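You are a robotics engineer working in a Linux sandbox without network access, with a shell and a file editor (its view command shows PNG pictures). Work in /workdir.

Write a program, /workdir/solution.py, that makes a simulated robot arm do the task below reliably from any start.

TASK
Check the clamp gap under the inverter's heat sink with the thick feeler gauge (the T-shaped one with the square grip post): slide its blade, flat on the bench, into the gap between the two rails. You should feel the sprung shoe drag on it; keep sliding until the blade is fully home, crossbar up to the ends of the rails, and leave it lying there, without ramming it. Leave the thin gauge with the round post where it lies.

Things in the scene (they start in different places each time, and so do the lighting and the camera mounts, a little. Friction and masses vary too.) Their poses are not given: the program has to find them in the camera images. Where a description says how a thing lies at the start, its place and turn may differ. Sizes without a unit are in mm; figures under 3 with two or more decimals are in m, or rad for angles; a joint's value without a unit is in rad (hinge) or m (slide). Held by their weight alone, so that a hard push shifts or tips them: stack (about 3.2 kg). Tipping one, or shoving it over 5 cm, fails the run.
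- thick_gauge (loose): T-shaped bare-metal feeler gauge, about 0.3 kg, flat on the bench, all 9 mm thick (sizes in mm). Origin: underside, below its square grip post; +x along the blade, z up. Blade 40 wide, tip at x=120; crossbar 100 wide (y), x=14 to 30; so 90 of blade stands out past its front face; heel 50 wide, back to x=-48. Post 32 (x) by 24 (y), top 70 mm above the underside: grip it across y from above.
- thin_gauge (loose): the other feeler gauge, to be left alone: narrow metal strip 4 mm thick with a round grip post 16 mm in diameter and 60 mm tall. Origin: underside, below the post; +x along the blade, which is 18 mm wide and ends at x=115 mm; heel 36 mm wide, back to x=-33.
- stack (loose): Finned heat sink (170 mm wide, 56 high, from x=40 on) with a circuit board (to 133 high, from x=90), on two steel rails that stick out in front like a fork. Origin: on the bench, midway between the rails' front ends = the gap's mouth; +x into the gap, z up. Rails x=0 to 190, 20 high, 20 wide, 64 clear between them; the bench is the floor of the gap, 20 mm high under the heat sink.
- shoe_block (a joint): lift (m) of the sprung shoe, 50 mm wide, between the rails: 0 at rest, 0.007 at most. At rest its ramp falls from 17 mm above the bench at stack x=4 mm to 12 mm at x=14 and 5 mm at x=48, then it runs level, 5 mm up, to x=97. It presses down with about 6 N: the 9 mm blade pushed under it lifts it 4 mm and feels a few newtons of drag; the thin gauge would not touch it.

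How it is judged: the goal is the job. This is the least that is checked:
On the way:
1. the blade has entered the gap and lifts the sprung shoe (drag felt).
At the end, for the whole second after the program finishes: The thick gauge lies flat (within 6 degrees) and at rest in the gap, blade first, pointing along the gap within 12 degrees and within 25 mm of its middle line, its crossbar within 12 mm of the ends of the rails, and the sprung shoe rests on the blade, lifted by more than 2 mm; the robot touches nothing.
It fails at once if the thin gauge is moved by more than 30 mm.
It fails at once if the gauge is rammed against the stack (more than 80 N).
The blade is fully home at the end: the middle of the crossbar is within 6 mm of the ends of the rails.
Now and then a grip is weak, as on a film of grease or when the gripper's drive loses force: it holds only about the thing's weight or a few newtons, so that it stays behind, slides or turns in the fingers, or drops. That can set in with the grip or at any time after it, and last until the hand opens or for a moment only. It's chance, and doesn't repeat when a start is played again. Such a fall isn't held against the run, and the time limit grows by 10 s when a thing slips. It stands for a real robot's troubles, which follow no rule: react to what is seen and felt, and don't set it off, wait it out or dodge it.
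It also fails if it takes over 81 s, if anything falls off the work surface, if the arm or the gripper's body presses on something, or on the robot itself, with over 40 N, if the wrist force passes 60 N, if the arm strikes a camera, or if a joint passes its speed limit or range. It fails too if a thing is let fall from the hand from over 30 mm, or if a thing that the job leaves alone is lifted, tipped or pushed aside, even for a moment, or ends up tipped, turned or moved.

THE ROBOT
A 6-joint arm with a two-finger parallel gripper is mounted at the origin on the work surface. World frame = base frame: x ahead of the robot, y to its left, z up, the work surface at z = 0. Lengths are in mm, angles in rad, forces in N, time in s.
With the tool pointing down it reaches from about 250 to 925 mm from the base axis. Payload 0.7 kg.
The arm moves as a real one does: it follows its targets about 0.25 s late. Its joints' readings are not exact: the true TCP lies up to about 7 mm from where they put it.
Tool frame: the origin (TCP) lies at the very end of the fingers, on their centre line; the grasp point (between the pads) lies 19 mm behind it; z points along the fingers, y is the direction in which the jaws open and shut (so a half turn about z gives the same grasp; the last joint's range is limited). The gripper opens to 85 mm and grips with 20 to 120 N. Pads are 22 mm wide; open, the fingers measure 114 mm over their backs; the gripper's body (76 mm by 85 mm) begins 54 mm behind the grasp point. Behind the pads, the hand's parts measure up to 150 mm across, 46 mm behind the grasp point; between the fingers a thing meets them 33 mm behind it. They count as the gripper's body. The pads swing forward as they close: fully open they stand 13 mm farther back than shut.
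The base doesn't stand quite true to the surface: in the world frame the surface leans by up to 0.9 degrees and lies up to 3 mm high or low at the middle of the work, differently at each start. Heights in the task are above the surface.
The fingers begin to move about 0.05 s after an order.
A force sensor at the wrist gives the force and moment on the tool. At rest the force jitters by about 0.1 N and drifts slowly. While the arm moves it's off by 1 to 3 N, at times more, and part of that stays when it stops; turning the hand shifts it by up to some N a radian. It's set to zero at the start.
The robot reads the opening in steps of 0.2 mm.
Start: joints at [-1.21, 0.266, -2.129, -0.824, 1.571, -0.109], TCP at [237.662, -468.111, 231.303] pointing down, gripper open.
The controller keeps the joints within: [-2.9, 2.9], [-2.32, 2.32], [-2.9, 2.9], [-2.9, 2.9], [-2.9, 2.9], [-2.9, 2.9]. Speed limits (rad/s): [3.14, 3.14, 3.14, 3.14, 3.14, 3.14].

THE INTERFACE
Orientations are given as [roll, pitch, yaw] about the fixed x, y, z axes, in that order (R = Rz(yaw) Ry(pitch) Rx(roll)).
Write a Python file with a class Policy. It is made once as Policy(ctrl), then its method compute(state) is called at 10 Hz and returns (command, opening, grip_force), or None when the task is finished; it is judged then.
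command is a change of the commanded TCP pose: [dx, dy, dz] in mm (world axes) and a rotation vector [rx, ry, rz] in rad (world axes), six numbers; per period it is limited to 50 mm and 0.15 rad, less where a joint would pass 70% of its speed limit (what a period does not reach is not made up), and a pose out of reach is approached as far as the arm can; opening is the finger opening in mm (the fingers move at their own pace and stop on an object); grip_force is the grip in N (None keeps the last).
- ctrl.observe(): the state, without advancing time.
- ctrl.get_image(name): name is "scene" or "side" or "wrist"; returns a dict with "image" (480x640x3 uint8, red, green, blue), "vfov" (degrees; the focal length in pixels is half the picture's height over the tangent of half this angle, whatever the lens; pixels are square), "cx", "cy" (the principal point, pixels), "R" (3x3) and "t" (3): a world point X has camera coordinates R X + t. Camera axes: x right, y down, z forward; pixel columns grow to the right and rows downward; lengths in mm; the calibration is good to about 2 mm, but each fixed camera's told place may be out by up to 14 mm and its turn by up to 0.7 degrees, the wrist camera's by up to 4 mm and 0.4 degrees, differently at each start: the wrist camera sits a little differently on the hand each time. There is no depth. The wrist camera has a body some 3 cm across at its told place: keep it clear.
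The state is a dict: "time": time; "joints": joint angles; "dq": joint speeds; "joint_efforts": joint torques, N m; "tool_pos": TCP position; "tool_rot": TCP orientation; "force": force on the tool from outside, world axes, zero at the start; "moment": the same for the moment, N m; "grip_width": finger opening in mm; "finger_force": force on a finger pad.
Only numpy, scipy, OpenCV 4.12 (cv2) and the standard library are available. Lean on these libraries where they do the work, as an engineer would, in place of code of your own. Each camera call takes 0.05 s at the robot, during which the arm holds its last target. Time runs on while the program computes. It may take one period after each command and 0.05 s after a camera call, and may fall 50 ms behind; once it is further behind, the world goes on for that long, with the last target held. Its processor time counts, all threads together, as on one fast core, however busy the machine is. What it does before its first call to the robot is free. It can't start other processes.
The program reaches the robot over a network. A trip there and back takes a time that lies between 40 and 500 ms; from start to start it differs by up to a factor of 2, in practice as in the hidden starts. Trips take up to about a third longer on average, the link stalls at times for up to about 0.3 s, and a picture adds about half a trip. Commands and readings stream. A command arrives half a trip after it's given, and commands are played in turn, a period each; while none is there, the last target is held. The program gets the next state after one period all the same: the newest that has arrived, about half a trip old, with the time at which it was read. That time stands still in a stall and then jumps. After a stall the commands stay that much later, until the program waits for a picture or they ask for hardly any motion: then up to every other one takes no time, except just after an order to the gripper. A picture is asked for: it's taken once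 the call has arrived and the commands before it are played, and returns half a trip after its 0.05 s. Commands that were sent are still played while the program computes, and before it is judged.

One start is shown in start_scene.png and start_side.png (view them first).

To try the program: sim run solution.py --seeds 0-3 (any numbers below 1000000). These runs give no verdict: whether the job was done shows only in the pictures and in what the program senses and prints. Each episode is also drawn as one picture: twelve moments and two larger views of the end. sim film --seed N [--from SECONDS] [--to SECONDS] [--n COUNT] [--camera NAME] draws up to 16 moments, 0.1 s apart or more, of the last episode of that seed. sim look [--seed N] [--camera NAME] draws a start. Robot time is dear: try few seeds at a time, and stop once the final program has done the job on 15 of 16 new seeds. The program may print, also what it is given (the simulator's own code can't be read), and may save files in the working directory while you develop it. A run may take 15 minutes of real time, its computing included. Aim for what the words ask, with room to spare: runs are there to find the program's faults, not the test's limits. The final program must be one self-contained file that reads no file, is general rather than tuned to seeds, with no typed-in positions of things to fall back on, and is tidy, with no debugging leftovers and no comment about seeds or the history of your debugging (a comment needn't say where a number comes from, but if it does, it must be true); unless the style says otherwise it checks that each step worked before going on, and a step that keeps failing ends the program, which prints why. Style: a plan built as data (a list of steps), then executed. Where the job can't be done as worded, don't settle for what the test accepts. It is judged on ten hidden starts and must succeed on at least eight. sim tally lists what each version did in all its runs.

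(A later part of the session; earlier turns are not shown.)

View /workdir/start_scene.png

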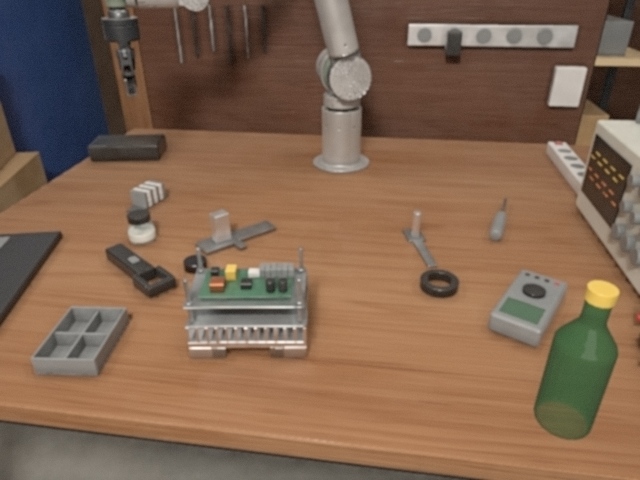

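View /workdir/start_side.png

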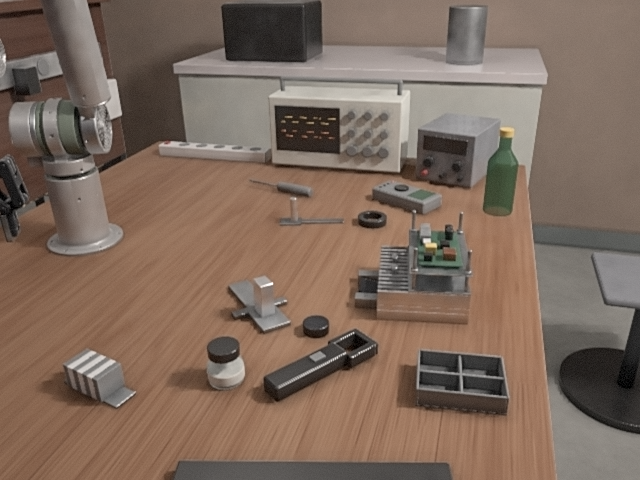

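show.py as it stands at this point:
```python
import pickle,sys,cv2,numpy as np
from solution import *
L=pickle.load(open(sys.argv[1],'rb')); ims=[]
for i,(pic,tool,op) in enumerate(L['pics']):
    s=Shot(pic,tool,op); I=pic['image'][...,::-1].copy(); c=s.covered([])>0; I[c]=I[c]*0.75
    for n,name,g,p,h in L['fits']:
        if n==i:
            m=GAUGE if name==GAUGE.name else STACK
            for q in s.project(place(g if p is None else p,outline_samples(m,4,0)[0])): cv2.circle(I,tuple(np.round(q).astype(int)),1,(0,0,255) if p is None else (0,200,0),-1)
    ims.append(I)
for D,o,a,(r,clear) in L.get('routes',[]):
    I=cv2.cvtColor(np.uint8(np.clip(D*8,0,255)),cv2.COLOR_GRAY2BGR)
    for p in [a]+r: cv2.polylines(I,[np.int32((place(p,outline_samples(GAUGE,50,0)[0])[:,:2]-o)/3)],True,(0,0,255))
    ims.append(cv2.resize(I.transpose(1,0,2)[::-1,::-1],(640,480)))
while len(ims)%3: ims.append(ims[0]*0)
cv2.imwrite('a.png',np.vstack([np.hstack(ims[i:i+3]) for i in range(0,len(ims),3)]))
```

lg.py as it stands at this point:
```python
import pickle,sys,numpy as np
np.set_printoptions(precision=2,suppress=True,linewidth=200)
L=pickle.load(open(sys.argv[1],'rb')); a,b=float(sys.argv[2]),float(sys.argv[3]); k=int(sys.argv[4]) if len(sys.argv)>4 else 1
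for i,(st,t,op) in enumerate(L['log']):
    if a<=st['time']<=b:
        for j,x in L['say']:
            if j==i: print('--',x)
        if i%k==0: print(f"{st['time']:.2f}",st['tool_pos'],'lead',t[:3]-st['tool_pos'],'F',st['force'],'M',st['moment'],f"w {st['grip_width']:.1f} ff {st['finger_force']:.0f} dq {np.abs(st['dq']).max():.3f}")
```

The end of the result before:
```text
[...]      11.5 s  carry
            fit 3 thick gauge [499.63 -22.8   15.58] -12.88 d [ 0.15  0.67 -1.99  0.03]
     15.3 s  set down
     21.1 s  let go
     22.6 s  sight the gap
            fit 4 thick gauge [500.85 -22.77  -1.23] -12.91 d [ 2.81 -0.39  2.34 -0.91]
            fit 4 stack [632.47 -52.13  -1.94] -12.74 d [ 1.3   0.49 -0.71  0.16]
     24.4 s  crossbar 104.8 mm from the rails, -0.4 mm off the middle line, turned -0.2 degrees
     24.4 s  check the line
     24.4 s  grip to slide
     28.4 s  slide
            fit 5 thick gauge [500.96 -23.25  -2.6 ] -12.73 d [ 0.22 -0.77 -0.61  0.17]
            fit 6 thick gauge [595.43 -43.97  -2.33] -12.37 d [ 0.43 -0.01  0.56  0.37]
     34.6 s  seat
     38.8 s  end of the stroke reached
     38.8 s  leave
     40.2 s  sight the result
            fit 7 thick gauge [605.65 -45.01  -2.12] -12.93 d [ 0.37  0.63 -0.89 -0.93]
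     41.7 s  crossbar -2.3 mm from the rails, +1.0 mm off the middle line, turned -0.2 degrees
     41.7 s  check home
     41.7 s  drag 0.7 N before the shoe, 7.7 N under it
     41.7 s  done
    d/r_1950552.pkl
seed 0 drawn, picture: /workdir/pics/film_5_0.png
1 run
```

```bash
cd /workdir; python3 show.py d/r_1950552.pkl; python3 lg.py d/r_1950552.pkl 6 22.6; 
```

```bash
cd /workdir; python3 lg.py d/r_1950552.pkl 26 41; 
```

View /workdir/a.png

View /workdir/pics/film_5_0.png

```text
-- grip to carry
6.08 [ 478.3  -219.11  157.73] lead [ -3.11  -2.42 -10.58] F [-0.89 -0.46 -0.24] M [-0.02  0.04  0.01] w 84.9 ff 0 dq 0.014
6.88 [ 477.45 -219.73  156.79] lead [ -6.56  -5.97 -27.94] F [-0.98 -0.8  -0.09] M [-0.02  0.03  0.02] w 84.9 ff 0 dq 0.001
6.99 [ 477.45 -219.72  156.79] lead [-10.87 -10.15 -46.22] F [-0.63 -0.52  0.02] M [-0.02  0.03  0.01] w 84.9 ff 0 dq 0.000
7.10 [ 477.46 -219.72  156.79] lead [-13.02 -12.23 -55.37] F [-0.9  -0.42 -0.07] M [-0.03  0.04  0.01] w 84.9 ff 0 dq 0.001
7.21 [ 477.46 -219.73  156.79] lead [-13.02 -12.21 -58.98] F [-1.05 -0.7  -0.04] M [-0.02  0.03  0.01] w 84.9 ff 0 dq 0.002
7.32 [ 477.48 -219.75  156.8 ] lead [-13.05 -12.2  -66.23] F [-0.99 -0.6  -0.21] M [-0.01  0.04  0.01] w 81.6 ff 0 dq 0.014
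7.42 [ 477.38 -220.3   155.32] lead [-12.94 -11.65 -75.61] F [-1.19 -0.46  0.41] M [-0.02  0.02  0.01] w 68.1 ff 0 dq 0.156
7.49 [ 476.5  -221.56  150.8 ] lead [-12.07 -10.39 -81.94] F [-0.83 -0.33  1.09] M [-0.01  0.02  0.01] w 58.6 ff 0 dq 0.316
7.60 [ 473.63 -224.55  137.97] lead [ -9.2   -7.4  -79.97] F [-0.85 -0.6   0.05] M [-0.02  0.02  0.01] w 58.1 ff 0 dq 0.473
7.71 [ 469.74 -227.61  122.73] lead [ -5.31  -4.34 -75.59] F [-1.27 -0.31 -0.33] M [-0.02  0.04  0.01] w 58.1 ff 0 dq 0.412
7.81 [ 466.98 -229.87  111.6 ] lead [ -2.54  -2.08 -75.32] F [-0.77 -0.69 -0.59] M [-0.04  0.05  0.01] w 58.1 ff 0 dq 0.306
7.91 [ 465.57 -231.23  103.85] lead [ -1.14  -0.72 -74.8 ] F [-1.12 -0.34  0.26] M [-0.03  0.04  0.02] w 58.1 ff 0 dq 0.255
8.00 [ 465.31 -231.93   97.6 ] lead [ -0.88  -0.01 -72.18] F [-1.35 -0.81  0.33] M [-0.03  0.04  0.01] w 58.1 ff 0 dq 0.268
8.11 [ 465.2  -232.25   88.4 ] lead [ -0.77   0.31 -62.97] F [-0.89 -0.83  0.41] M [-0.03  0.04  0.01] w 58.1 ff 0 dq 0.300
8.20 [ 465.04 -232.3    79.22] lead [ -0.61   0.35 -53.8 ] F [-1.33 -0.62  0.22] M [-0.02  0.04  0.01] w 58.1 ff 0 dq 0.316
8.26 [ 464.93 -232.29   73.19] lead [ -0.5    0.34 -47.77] F [-0.42 -1.    0.03] M [-0.02  0.03  0.01] w 58.1 ff 0 dq 0.305
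8.37 [ 464.86 -232.3    62.43] lead [ -0.43   0.36 -37.  ] F [-1.22 -1.4  -0.11] M [-0.03  0.03  0.01] w 58.1 ff 0 dq 0.308
8.49 [ 464.86 -232.32   49.71] lead [ -0.42   0.37 -24.28] F [-0.94 -0.69  0.18] M [-0.03  0.03  0.01] w 58.1 ff 0 dq 0.291
8.60 [ 464.63 -232.21   39.45] lead [ -0.19   0.26 -14.02] F [-0.84 -1.11 -0.43] M [-0.03  0.03  0.02] w 58.1 ff 0 dq 0.235
8.70 [ 464.42 -232.11   32.49] lead [ 0.01  0.17 -7.07] F [-0.95 -1.   -0.18] M [-0.03  0.04  0.02] w 58.1 ff 0 dq 0.151
8.82 [ 464.38 -232.1    28.37] lead [ 0.05  0.15 -2.94] F [-1.17 -0.56 -0.57] M [-0.03  0.03  0.01] w 58.1 ff 0 dq 0.067
8.92 [ 464.49 -232.18   27.13] lead [-0.06  0.23 -1.7 ] F [-1.14 -0.77  0.04] M [-0.02  0.04  0.02] w 58.1 ff 0 dq 0.029
8.99 [ 464.57 -232.22   26.73] lead [-0.13  0.27 -1.31] F [-1.08 -0.81  0.23] M [-0.03  0.04  0.02] w 58.1 ff 0 dq 0.015
9.12 [ 464.59 -232.25   26.4 ] lead [-0.16  0.31 -0.97] F [-1.11 -1.01 -0.08] M [-0.04  0.04  0.01] w 58.1 ff 0 dq 0.006
9.21 [ 464.59 -232.24   26.24] lead [-0.16  0.29 -0.81] F [-1.26 -1.04 -0.02] M [-0.03  0.03  0.01] w 58.1 ff 0 dq 0.005
9.28 [ 464.56 -232.22   26.13] lead [-0.13  0.27 -0.71] F [-1.03 -0.83  0.15] M [-0.03  0.03  0.01] w 58.1 ff 0 dq 0.002
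9.41 [ 464.53 -232.2    26.02] lead [-0.1   0.25 -0.59] F [-1.15 -0.71  0.19] M [-0.03  0.04  0.01] w 58.1 ff 0 dq 0.003
9.45 [ 464.52 -232.2    25.98] lead [-0.09  0.25 -0.56] F [-1.03 -0.81 -0.01] M [-0.03  0.03  0.01] w 58.1 ff 0 dq 0.002
9.61 [ 464.51 -232.19   25.94] lead [-0.08  0.25 -0.51] F [-0.9  -0.92  0.02] M [-0.03  0.04  0.01] w 47.4 ff 0 dq 0.003
9.71 [ 464.51 -232.2    25.93] lead [-0.07  0.25 -0.51] F [-0.95 -0.76 -0.08] M [-0.04  0.04  0.01] w 32.2 ff 0 dq 0.002
9.78 [ 464.72 -232.31   26.23] lead [-0.28  0.37 -0.81] F [-4.45  1.75 10.66] M [0.9  1.06 0.1 ] w 23.3 ff 71 dq 0.075
9.90 [ 464.89 -232.41   26.29] lead [-0.46  0.46 -0.86] F [-1.98  0.37  6.65] M [0.53 0.46 0.04] w 23.3 ff 70 dq 0.002
10.01 [ 464.88 -232.4    26.29] lead [-0.44  0.45 -0.86] F [-1.87  0.13  6.9 ] M [0.54 0.47 0.04] w 23.3 ff 70 dq 0.002
-- lift
10.09 [ 464.89 -232.42   26.3 ] lead [-0.46  0.47  0.8 ] F [-2.02  0.13  6.96] M [0.54 0.47 0.04] w 23.3 ff 70 dq 0.002
10.21 [ 464.88 -232.42   26.29] lead [-0.45  0.47  4.14] F [-1.84  0.22  6.71] M [0.54 0.47 0.04] w 23.3 ff 70 dq 0.001
10.31 [ 464.87 -232.41   26.28] lead [-0.44  0.46  9.14] F [-1.92  0.02  6.61] M [0.54 0.48 0.03] w 23.3 ff 70 dq 0.004
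10.38 [ 464.88 -232.41   26.29] lead [-0.45  0.46 14.14] F [-2.05  0.15  6.85] M [0.53 0.47 0.04] w 23.3 ff 70 dq 0.003
10.51 [ 464.89 -232.41   26.28] lead [-0.45  0.46 17.48] F [-1.87  0.27  6.88] M [0.53 0.47 0.04] w 23.3 ff 70 dq 0.001
10.60 [ 464.89 -232.42   26.3 ] lead [-0.46  0.48 19.13] F [-1.62  0.27  7.1 ] M [0.53 0.47 0.04] w 23.3 ff 70 dq 0.001
10.69 [ 464.88 -232.42   26.28] lead [-0.45  0.48 19.15] F [-1.98  0.28  6.97] M [0.54 0.47 0.04] w 23.3 ff 70 dq 0.001
10.81 [ 464.89 -232.41   26.29] lead [-0.46  0.46 19.14] F [-1.9   0.16  6.91] M [0.53 0.47 0.04] w 23.3 ff 70 dq 0.003
10.91 [ 464.31 -232.07   26.31] lead [ 0.13  0.13 19.12] F [ 0.1  -1.21 -1.8 ] M [-0.04  0.   -0.  ] w 23.3 ff 69 dq 0.136
11.01 [ 463.26 -231.42   28.37] lead [ 1.17 -0.52 17.05] F [-1.1  -0.78 -4.01] M [-0.07  0.11  0.01] w 23.3 ff 69 dq 0.125
11.10 [ 463.71 -231.7    33.33] lead [ 0.72 -0.24 12.1 ] F [-1.02 -1.35 -3.61] M [-0.08  0.1   0.01] w 23.3 ff 69 dq 0.152
11.18 [ 464.12 -231.97   37.43] lead [0.31 0.02 7.99] F [-1.57 -0.75 -3.6 ] M [-0.07  0.09  0.01] w 23.3 ff 69 dq 0.134
11.31 [ 464.48 -232.19   42.69] lead [-0.05  0.25  2.74] F [-1.24 -0.94 -3.33] M [-0.08  0.09  0.02] w 23.3 ff 69 dq 0.073
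11.39 [ 464.52 -232.22   44.34] lead [-0.08  0.27  1.09] F [-1.12 -0.83 -3.19] M [-0.07  0.1   0.02] w 23.3 ff 69 dq 0.040
-- carry
11.52 [ 464.43 -232.17   45.28] lead [0.07 5.33 0.15] F [-1.09 -0.69 -3.47] M [-0.07  0.1   0.01] w 23.3 ff 69 dq 0.013
12.33 [ 464.39 -232.14   45.86] lead [ 0.26 15.52 -0.43] F [-0.77 -0.55 -3.36] M [-0.07  0.09  0.01] w 23.3 ff 69 dq 0.001
12.42 [ 464.39 -232.16   45.86] lead [ 0.48 30.85 -0.44] F [-1.04 -0.7  -3.79] M [-0.07  0.1   0.01] w 23.3 ff 69 dq 0.002
12.53 [ 464.4  -232.15   45.86] lead [ 0.7  46.17 -0.43] F [-0.9  -0.55 -3.46] M [-0.07  0.09  0.01] w 23.3 ff 69 dq 0.002
12.64 [ 464.39 -232.15   45.86] lead [ 0.93 61.48 -0.43] F [-0.88 -0.7  -3.35] M [-0.07  0.1   0.01] w 23.3 ff 69 dq 0.002
12.74 [ 464.39 -232.14   45.86] lead [ 1.14 76.8  -0.43] F [-0.87 -0.74 -3.41] M [-0.07  0.09  0.01] w 23.3 ff 69 dq 0.001
12.81 [ 464.39 -232.16   45.87] lead [ 1.36 92.14 -0.45] F [-0.71 -0.25 -3.5 ] M [-0.07  0.1   0.01] w 23.3 ff 69 dq 0.001
12.95 [ 463.44 -230.55   45.61] lead [  1.62 102.31  -0.18] F [-1.38 -1.9  -3.51] M [-0.16  0.12  0.01] w 23.3 ff 69 dq 0.094
13.02 [ 463.29 -226.33   45.61] lead [  0.22 106.04  -0.18] F [-0.66 -2.06 -3.56] M [-0.16  0.11  0.01] w 23.3 ff 69 dq 0.142
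13.14 [ 464.07 -212.11   45.71] lead [-2.83 96.03 -0.28] F [-0.72 -1.65 -3.2 ] M [-0.11  0.09  0.01] w 23.3 ff 69 dq 0.237
13.24 [ 464.82 -197.7    45.76] lead [-5.45 85.7  -0.33] F [-1.08 -0.79 -3.69] M [-0.08  0.1   0.01] w 23.3 ff 69 dq 0.267
13.32 [ 465.33 -185.1    45.79] lead [-7.31 77.38 -0.36] F [-0.74 -1.26 -3.43] M [-0.08  0.1   0.02] w 23.3 ff 69 dq 0.275
13.43 [ 465.7  -170.59   45.79] lead [-8.48 67.29 -0.37] F [-0.85 -0.06 -2.96] M [-0.05  0.1   0.01] w 23.3 ff 69 dq 0.243
13.54 [ 466.02 -155.31   45.88] lead [-9.05 56.49 -0.45] F [-1.12 -0.23 -3.53] M [-0.07  0.08  0.01] w 23.3 ff 69 dq 0.313
13.64 [ 465.79 -142.59   45.86] lead [-7.98 48.96 -0.43] F [-1.29 -0.64 -3.86] M [-0.05  0.09  0.02] w 23.3 ff 69 dq 0.500
13.72 [ 465.23 -134.21   45.87] lead [-3.84 48.64 -0.45] F [-1.23  0.08 -3.63] M [-0.02  0.08  0.02] w 23.3 ff 69 dq 0.690
13.82 [ 463.88 -125.45   45.88] lead [ 3.62 50.81 -0.45] F [-1.27 -0.9  -3.49] M [-0.03  0.1   0.02] w 23.3 ff 69 dq 0.944
13.95 [ 461.54 -117.28   45.89] lead [13.88 55.75 -0.46] F [-1.94 -0.48 -3.01] M [-0.03  0.11  0.02] w 23.3 ff 69 dq 1.151
14.05 [ 459.9  -112.36   45.88] lead [23.45 63.94 -0.46] F [-1.38  0.02 -3.33] M [-0.03  0.11  0.02] w 23.3 ff 69 dq 1.225
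14.13 [ 458.81 -108.53   45.88] lead [32.47 73.22 -0.46] F [-1.06 -0.26 -3.47] M [-0.03  0.11  0.01] w 23.3 ff 69 dq 1.262
14.21 [ 458.12 -105.15   45.89] lead [38.44 78.59 -0.46] F [-0.62 -0.32 -3.07] M [-0.02  0.12  0.01] w 23.3 ff 69 dq 1.272
14.34 [457.86 -98.78  45.87] lead [41.35 76.59 -0.44] F [-1.11 -0.43 -3.22] M [-0.03  0.12  0.  ] w 23.3 ff 69 dq 1.184
14.44 [459.04 -92.63  45.86] lead [40.17 70.44 -0.44] F [-0.75 -0.3  -4.14] M [-0.04  0.11  0.  ] w 23.3 ff 69 dq 0.984
14.54 [460.77 -84.    45.71] lead [38.44 61.81 -0.28] F [-1.31 -0.59 -3.44] M [-0.02  0.16  0.  ] w 23.3 ff 69 dq 0.733
14.64 [465.55 -73.54  45.48] lead [33.65 51.35 -0.06] F [-1.   -0.64 -3.71] M [-0.02  0.12  0.  ] w 23.3 ff 69 dq 0.528
14.75 [473.17 -60.91  45.7 ] lead [26.03 38.72 -0.28] F [-0.91 -0.51 -3.28] M [0.   0.1  0.01] w 23.3 ff 69 dq 0.399
14.84 [480.02 -49.68  46.01] lead [19.18 27.49 -0.59] F [-1.04  0.2  -3.83] M [0.03 0.09 0.01] w 23.3 ff 69 dq 0.323
14.93 [485.84 -40.28  46.38] lead [13.36 18.09 -0.95] F [-0.58 -0.17 -3.85] M [0.06 0.1  0.01] w 23.3 ff 69 dq 0.254
15.03 [492.17 -31.67  46.99] lead [ 7.04  9.48 -1.57] F [-0.68  0.13 -3.55] M [0.07 0.07 0.01] w 23.3 ff 69 dq 0.163
15.11 [495.78 -27.27  47.47] lead [ 3.43  5.08 -2.04] F [-0.52  0.62 -3.19] M [0.05 0.07 0.01] w 23.3 ff 69 dq 0.097
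15.24 [498.39 -24.22  47.76] lead [ 0.82  2.03 -2.34] F [-0.39  0.22 -3.38] M [0.03 0.1  0.01] w 23.3 ff 69 dq 0.035
-- set down
15.34 [499.05 -23.43  47.36] lead [ 0.16  1.24 -1.93] F [-0.89 -0.12 -3.49] M [0.02 0.1  0.01] w 23.3 ff 69 dq 0.017
16.18 [499.32 -22.48  45.93] lead [-0.11  0.29 -0.51] F [-0.76 -0.11 -3.29] M [0.02 0.1  0.  ] w 23.3 ff 69 dq 0.001
16.27 [499.32 -22.47  45.93] lead [-0.12  0.28 -1.31] F [-0.72 -0.1  -3.29] M [0.01 0.1  0.  ] w 23.3 ff 69 dq 0.001
16.38 [499.32 -22.47  45.93] lead [-0.12  0.28 -2.1 ] F [-0.76 -0.1  -3.27] M [0.01 0.1  0.  ] w 23.3 ff 69 dq 0.003
16.48 [499.33 -22.47  45.93] lead [-0.12  0.28 -2.9 ] F [-0.76  0.13 -3.46] M [0.01 0.1  0.  ] w 23.3 ff 69 dq 0.001
16.58 [499.32 -22.46  45.93] lead [-0.11  0.27 -3.7 ] F [-0.68 -0.06 -3.27] M [0.02 0.1  0.01] w 23.3 ff 69 dq 0.001
16.67 [499.33 -22.47  45.94] lead [-0.12  0.28 -4.  ] F [-0.67 -0.1  -3.37] M [0.01 0.1  0.  ] w 23.3 ff 69 dq 0.002
16.76 [499.32 -22.47  45.93] lead [-0.11  0.29 -4.  ] F [-0.74  0.04 -3.39] M [0.01 0.1  0.01] w 23.3 ff 69 dq 0.002
16.86 [499.33 -22.47  45.94] lead [-0.12  0.29 -4.01] F [-0.68 -0.13 -3.33] M [0.02 0.09 0.01] w 23.3 ff 69 dq 0.001
16.98 [499.13 -22.45  45.5 ] lead [ 0.07  0.26 -4.  ] F [-0.5  -0.01 -3.1 ] M [0.01 0.11 0.  ] w 23.3 ff 69 dq 0.018
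17.08 [498.75 -22.36  44.58] lead [ 0.46  0.17 -3.87] F [-0.56 -0.12 -2.93] M [0.02 0.1  0.01] w 23.3 ff 69 dq 0.020
17.18 [498.62 -22.35  43.73] lead [ 0.59  0.17 -3.83] F [-0.87 -0.06 -3.32] M [0.01 0.1  0.01] w 23.3 ff 69 dq 0.038
17.27 [498.89 -22.4   43.34] lead [ 0.31  0.21 -4.  ] F [-0.71 -0.02 -3.38] M [0.01 0.1  0.01] w 23.3 ff 69 dq 0.032
17.38 [499.07 -22.43  42.77] lead [ 0.13  0.24 -4.  ] F [-0.52 -0.26 -3.33] M [0.02 0.1  0.01] w 23.3 ff 69 dq 0.018
17.48 [499.19 -22.45  42.55] lead [ 0.02  0.27 -4.  ] F [-0.73  0.12 -3.45] M [0.01 0.1  0.  ] w 23.3 ff 69 dq 0.011
17.58 [499.29 -22.46  42.47] lead [-0.09  0.27 -4.  ] F [-0.88 -0.22 -3.34] M [0.01 0.11 0.01] w 23.3 ff 69 dq 0.013
17.68 [499.36 -22.47  42.3 ] lead [-0.16  0.28 -4.  ] F [-1.08 -0.1  -3.42] M [0.   0.11 0.01] w 23.3 ff 69 dq 0.014
17.78 [499.42 -22.49  41.88] lead [-0.22  0.3  -4.  ] F [-0.85 -0.21 -3.37] M [0.01 0.11 0.01] w 23.3 ff 69 dq 0.020
17.86 [499.43 -22.48  41.4 ] lead [-0.22  0.29 -4.  ] F [-0.71  0.17 -3.63] M [0.02 0.11 0.  ] w 23.3 ff 69 dq 0.021
17.98 [499.4  -22.47  40.55] lead [-0.2   0.28 -3.95] F [-0.91  0.04 -3.44] M [0.01 0.1  0.  ] w 23.3 ff 69 dq 0.021
18.09 [499.4  -22.47  39.91] lead [-0.2   0.28 -4.  ] F [-0.91 -0.15 -3.12] M [0.02 0.1  0.01] w 23.3 ff 69 dq 0.018
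18.14 [499.41 -22.48  39.67] lead [-0.2   0.29 -4.  ] F [-0.73 -0.18 -3.04] M [ 0.02  0.1  -0.  ] w 23.3 ff 69 dq 0.014
18.27 [499.41 -22.49  39.26] lead [-0.2  0.3 -4. ] F [-0.73  0.08 -3.49] M [0.02 0.1  0.  ] w 23.3 ff 69 dq 0.008
18.38 [499.44 -22.48  39.04] lead [-0.23  0.29 -4.  ] F [-0.43  0.26 -3.26] M [0.01 0.1  0.  ] w 23.3 ff 69 dq 0.009
18.48 [499.46 -22.5   38.83] lead [-0.26  0.31 -4.  ] F [-0.55 -0.17 -3.26] M [0.01 0.1  0.  ] w 23.3 ff 69 dq 0.011
18.57 [499.46 -22.48  38.48] lead [-0.26  0.29 -4.  ] F [-0.71 -0.   -3.08] M [0.02 0.1  0.01] w 23.3 ff 69 dq 0.014
18.68 [499.46 -22.49  37.87] lead [-0.25  0.3  -4.  ] F [-0.83  0.05 -3.21] M [0.02 0.1  0.  ] w 23.3 ff 69 dq 0.019
18.77 [499.46 -22.49  37.32] lead [-0.25  0.3  -4.  ] F [-0.9  -0.08 -3.35] M [0.02 0.1  0.01] w 23.3 ff 69 dq 0.018
18.87 [499.41 -22.47  36.73] lead [-0.21  0.28 -4.  ] F [-0.61  0.01 -3.32] M [0.01 0.1  0.01] w 23.3 ff 69 dq 0.016
18.97 [499.41 -22.49  36.32] lead [-0.21  0.3  -4.  ] F [-0.86  0.1  -3.37] M [0.01 0.1  0.01] w 23.3 ff 69 dq 0.013
19.05 [499.41 -22.48  36.01] lead [-0.21  0.29 -4.  ] F [-0.41 -0.29 -3.29] M [0.02 0.1  0.  ] w 23.3 ff 69 dq 0.010
19.19 [499.42 -22.49  35.62] lead [-0.22  0.3  -4.  ] F [-0.7  -0.02 -3.34] M [0.02 0.1  0.01] w 23.3 ff 69 dq 0.009
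19.28 [499.43 -22.49  35.37] lead [-0.22  0.3  -4.  ] F [-0.87 -0.06 -3.29] M [0.02 0.1  0.  ] w 23.3 ff 69 dq 0.011
19.37 [499.43 -22.48  35.03] lead [-0.23  0.29 -4.  ] F [-0.86 -0.17 -3.46] M [0.02 0.1  0.  ] w 23.3 ff 69 dq 0.014
19.44 [499.41 -22.48  34.65] lead [-0.2   0.29 -4.  ] F [-0.71  0.07 -3.43] M [0.02 0.1  0.01] w 23.3 ff 69 dq 0.015
19.56 [499.38 -22.48  34.01] lead [-0.17  0.29 -4.  ] F [-0.42 -0.06 -3.17] M [0.02 0.1  0.01] w 23.3 ff 69 dq 0.017
19.68 [499.35 -22.47  33.4 ] lead [-0.14  0.28 -4.  ] F [-0.63 -0.04 -3.41] M [0.02 0.1  0.01] w 23.3 ff 69 dq 0.016
19.78 [499.34 -22.47  32.94] lead [-0.14  0.28 -4.  ] F [-0.31  0.21 -3.09] M [0.02 0.1  0.  ] w 23.3 ff 69 dq 0.011
19.88 [499.35 -22.47  32.57] lead [-0.15  0.28 -4.  ] F [-0.71  0.12 -3.17] M [0.02 0.1  0.01] w 23.3 ff 69 dq 0.011
19.96 [499.35 -22.47  32.31] lead [-0.14  0.28 -4.  ] F [-0.61  0.07 -2.98] M [0.03 0.1  0.01] w 23.3 ff 69 dq 0.013
20.03 [499.34 -22.46  32.07] lead [-0.13  0.28 -4.  ] F [-0.52 -0.03 -3.21] M [0.02 0.09 0.01] w 23.3 ff 69 dq 0.011
20.18 [499.32 -22.47  31.55] lead [-0.12  0.28 -4.  ] F [-0.55  0.11 -3.21] M [ 0.02  0.1  -0.  ] w 23.3 ff 69 dq 0.014
20.27 [499.32 -22.46  31.18] lead [-0.11  0.27 -4.  ] F [-0.56  0.14 -3.25] M [0.02 0.1  0.01] w 23.3 ff 69 dq 0.016
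20.38 [499.28 -22.46  30.58] lead [-0.08  0.28 -4.  ] F [-0.61 -0.15 -3.25] M [0.02 0.1  0.01] w 23.3 ff 69 dq 0.017
20.47 [499.26 -22.46  30.07] lead [-0.05  0.27 -4.  ] F [-0.66 -0.23 -3.29] M [0.02 0.1  0.  ] w 23.3 ff 69 dq 0.017
20.58 [499.22 -22.45  29.52] lead [-0.02  0.26 -4.  ] F [-0.51  0.11 -3.23] M [0.02 0.1  0.  ] w 23.3 ff 69 dq 0.012
20.68 [499.21 -22.44  29.14] lead [-0.    0.25 -4.  ] F [-0.36 -0.19 -3.2 ] M [0.02 0.09 0.  ] w 23.3 ff 69 dq 0.010
20.79 [499.21 -22.45  28.81] lead [-0.    0.26 -4.  ] F [-0.47 -0.18 -3.36] M [ 0.02  0.1  -0.  ] w 23.3 ff 69 dq 0.011
20.88 [499.2  -22.45  28.49] lead [ 0.01  0.26 -4.  ] F [-0.6  -0.11 -3.14] M [ 0.02  0.1  -0.  ] w 23.3 ff 69 dq 0.012
20.98 [499.31 -22.48  28.23] lead [-0.11  0.29 -4.  ] F [-1.36 -0.09  0.51] M [0.05 0.41 0.01] w 23.3 ff 69 dq 0.023
21.06 [499.52 -22.49  28.19] lead [-0.31  0.3   0.  ] F [-2.07  0.02  3.54] M [0.08 0.7  0.02] w 23.3 ff 70 dq 0.018
-- let go
21.15 [499.72 -22.53  28.1 ] lead [-0.51  0.34  0.1 ] F [-3.09  0.48  8.49] M [0.16 1.15 0.01] w 23.3 ff 70 dq 0.025
21.28 [500.14 -22.6   28.06] lead [-0.94  0.41  0.13] F [-4.49  0.88 14.16] M [0.25 1.62 0.02] w 23.3 ff 71 dq 0.025
21.36 [500.38 -22.64  28.03] lead [-1.18  0.45  0.17] F [-2.24  0.42 13.3 ] M [ 0.21  1.12 -0.02] w 23.3 ff 71 dq 0.026
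21.48 [500.62 -22.67  27.93] lead [-1.41  0.48  0.26] F [-5.48  0.91 19.62] M [0.37 2.01 0.02] w 23.3 ff 72 dq 0.020
21.58 [500.82 -22.7   27.89] lead [-1.62  0.51  0.31] F [-6.96  1.39 21.81] M [ 0.42  2.12 -0.02] w 23.3 ff 72 dq 0.019
21.69 [500.96 -22.72  27.89] lead [-1.76  0.54  0.31] F [-6.26  1.17 22.06] M [0.39 2.12 0.02] w 23.3 ff 72 dq 0.001
21.76 [500.64 -22.66  27.55] lead [-1.44  0.47  0.65] F [0.22 0.91 1.21] M [ 0.05 -0.04  0.01] w 29.2 ff 0 dq 0.027
21.86 [499.54 -22.51  26.66] lead [-0.34  0.32  1.54] F [-0.56 -0.34  0.14] M [-0.01  0.03  0.01] w 44.0 ff 0 dq 0.051
21.98 [498.61 -22.35  25.94] lead [0.59 0.17 8.35] F [-0.88  0.06 -0.01] M [0.   0.03 0.01] w 57.9 ff 0 dq 0.029
22.08 [498.6  -22.35  26.49] lead [ 0.61  0.16 20.01] F [-0.66 -0.04  0.33] M [0.   0.02 0.  ] w 57.9 ff 0 dq 0.023
22.19 [498.89 -22.4   27.46] lead [ 0.32  0.21 37.35] F [-0.56  0.19 -0.02] M [-0.01  0.02  0.01] w 57.9 ff 0 dq 0.019
22.27 [499.08 -22.42  28.  ] lead [ 0.13  0.23 55.12] F [-0.85 -0.01  0.02] M [-0.    0.03  0.01] w 57.9 ff 0 dq 0.013
22.38 [499.2  -22.44  28.38] lead [ 0.01  0.26 66.94] F [-0.65  0.02  0.03] M [0.   0.03 0.01] w 57.9 ff 0 dq 0.006
22.46 [499.22 -22.44  28.5 ] lead [-0.02  0.25 72.92] F [-0.61  0.31 -0.07] M [0.   0.02 0.01] w 57.9 ff 0 dq 0.004
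-- sight the gap
22.58 [499.16 -22.45  28.75] lead [ 6.9  -1.3  78.78] F [-0.66  0.15 -0.2 ] M [0.   0.03 0.  ] w 57.9 ff 0 dq 0.042
```

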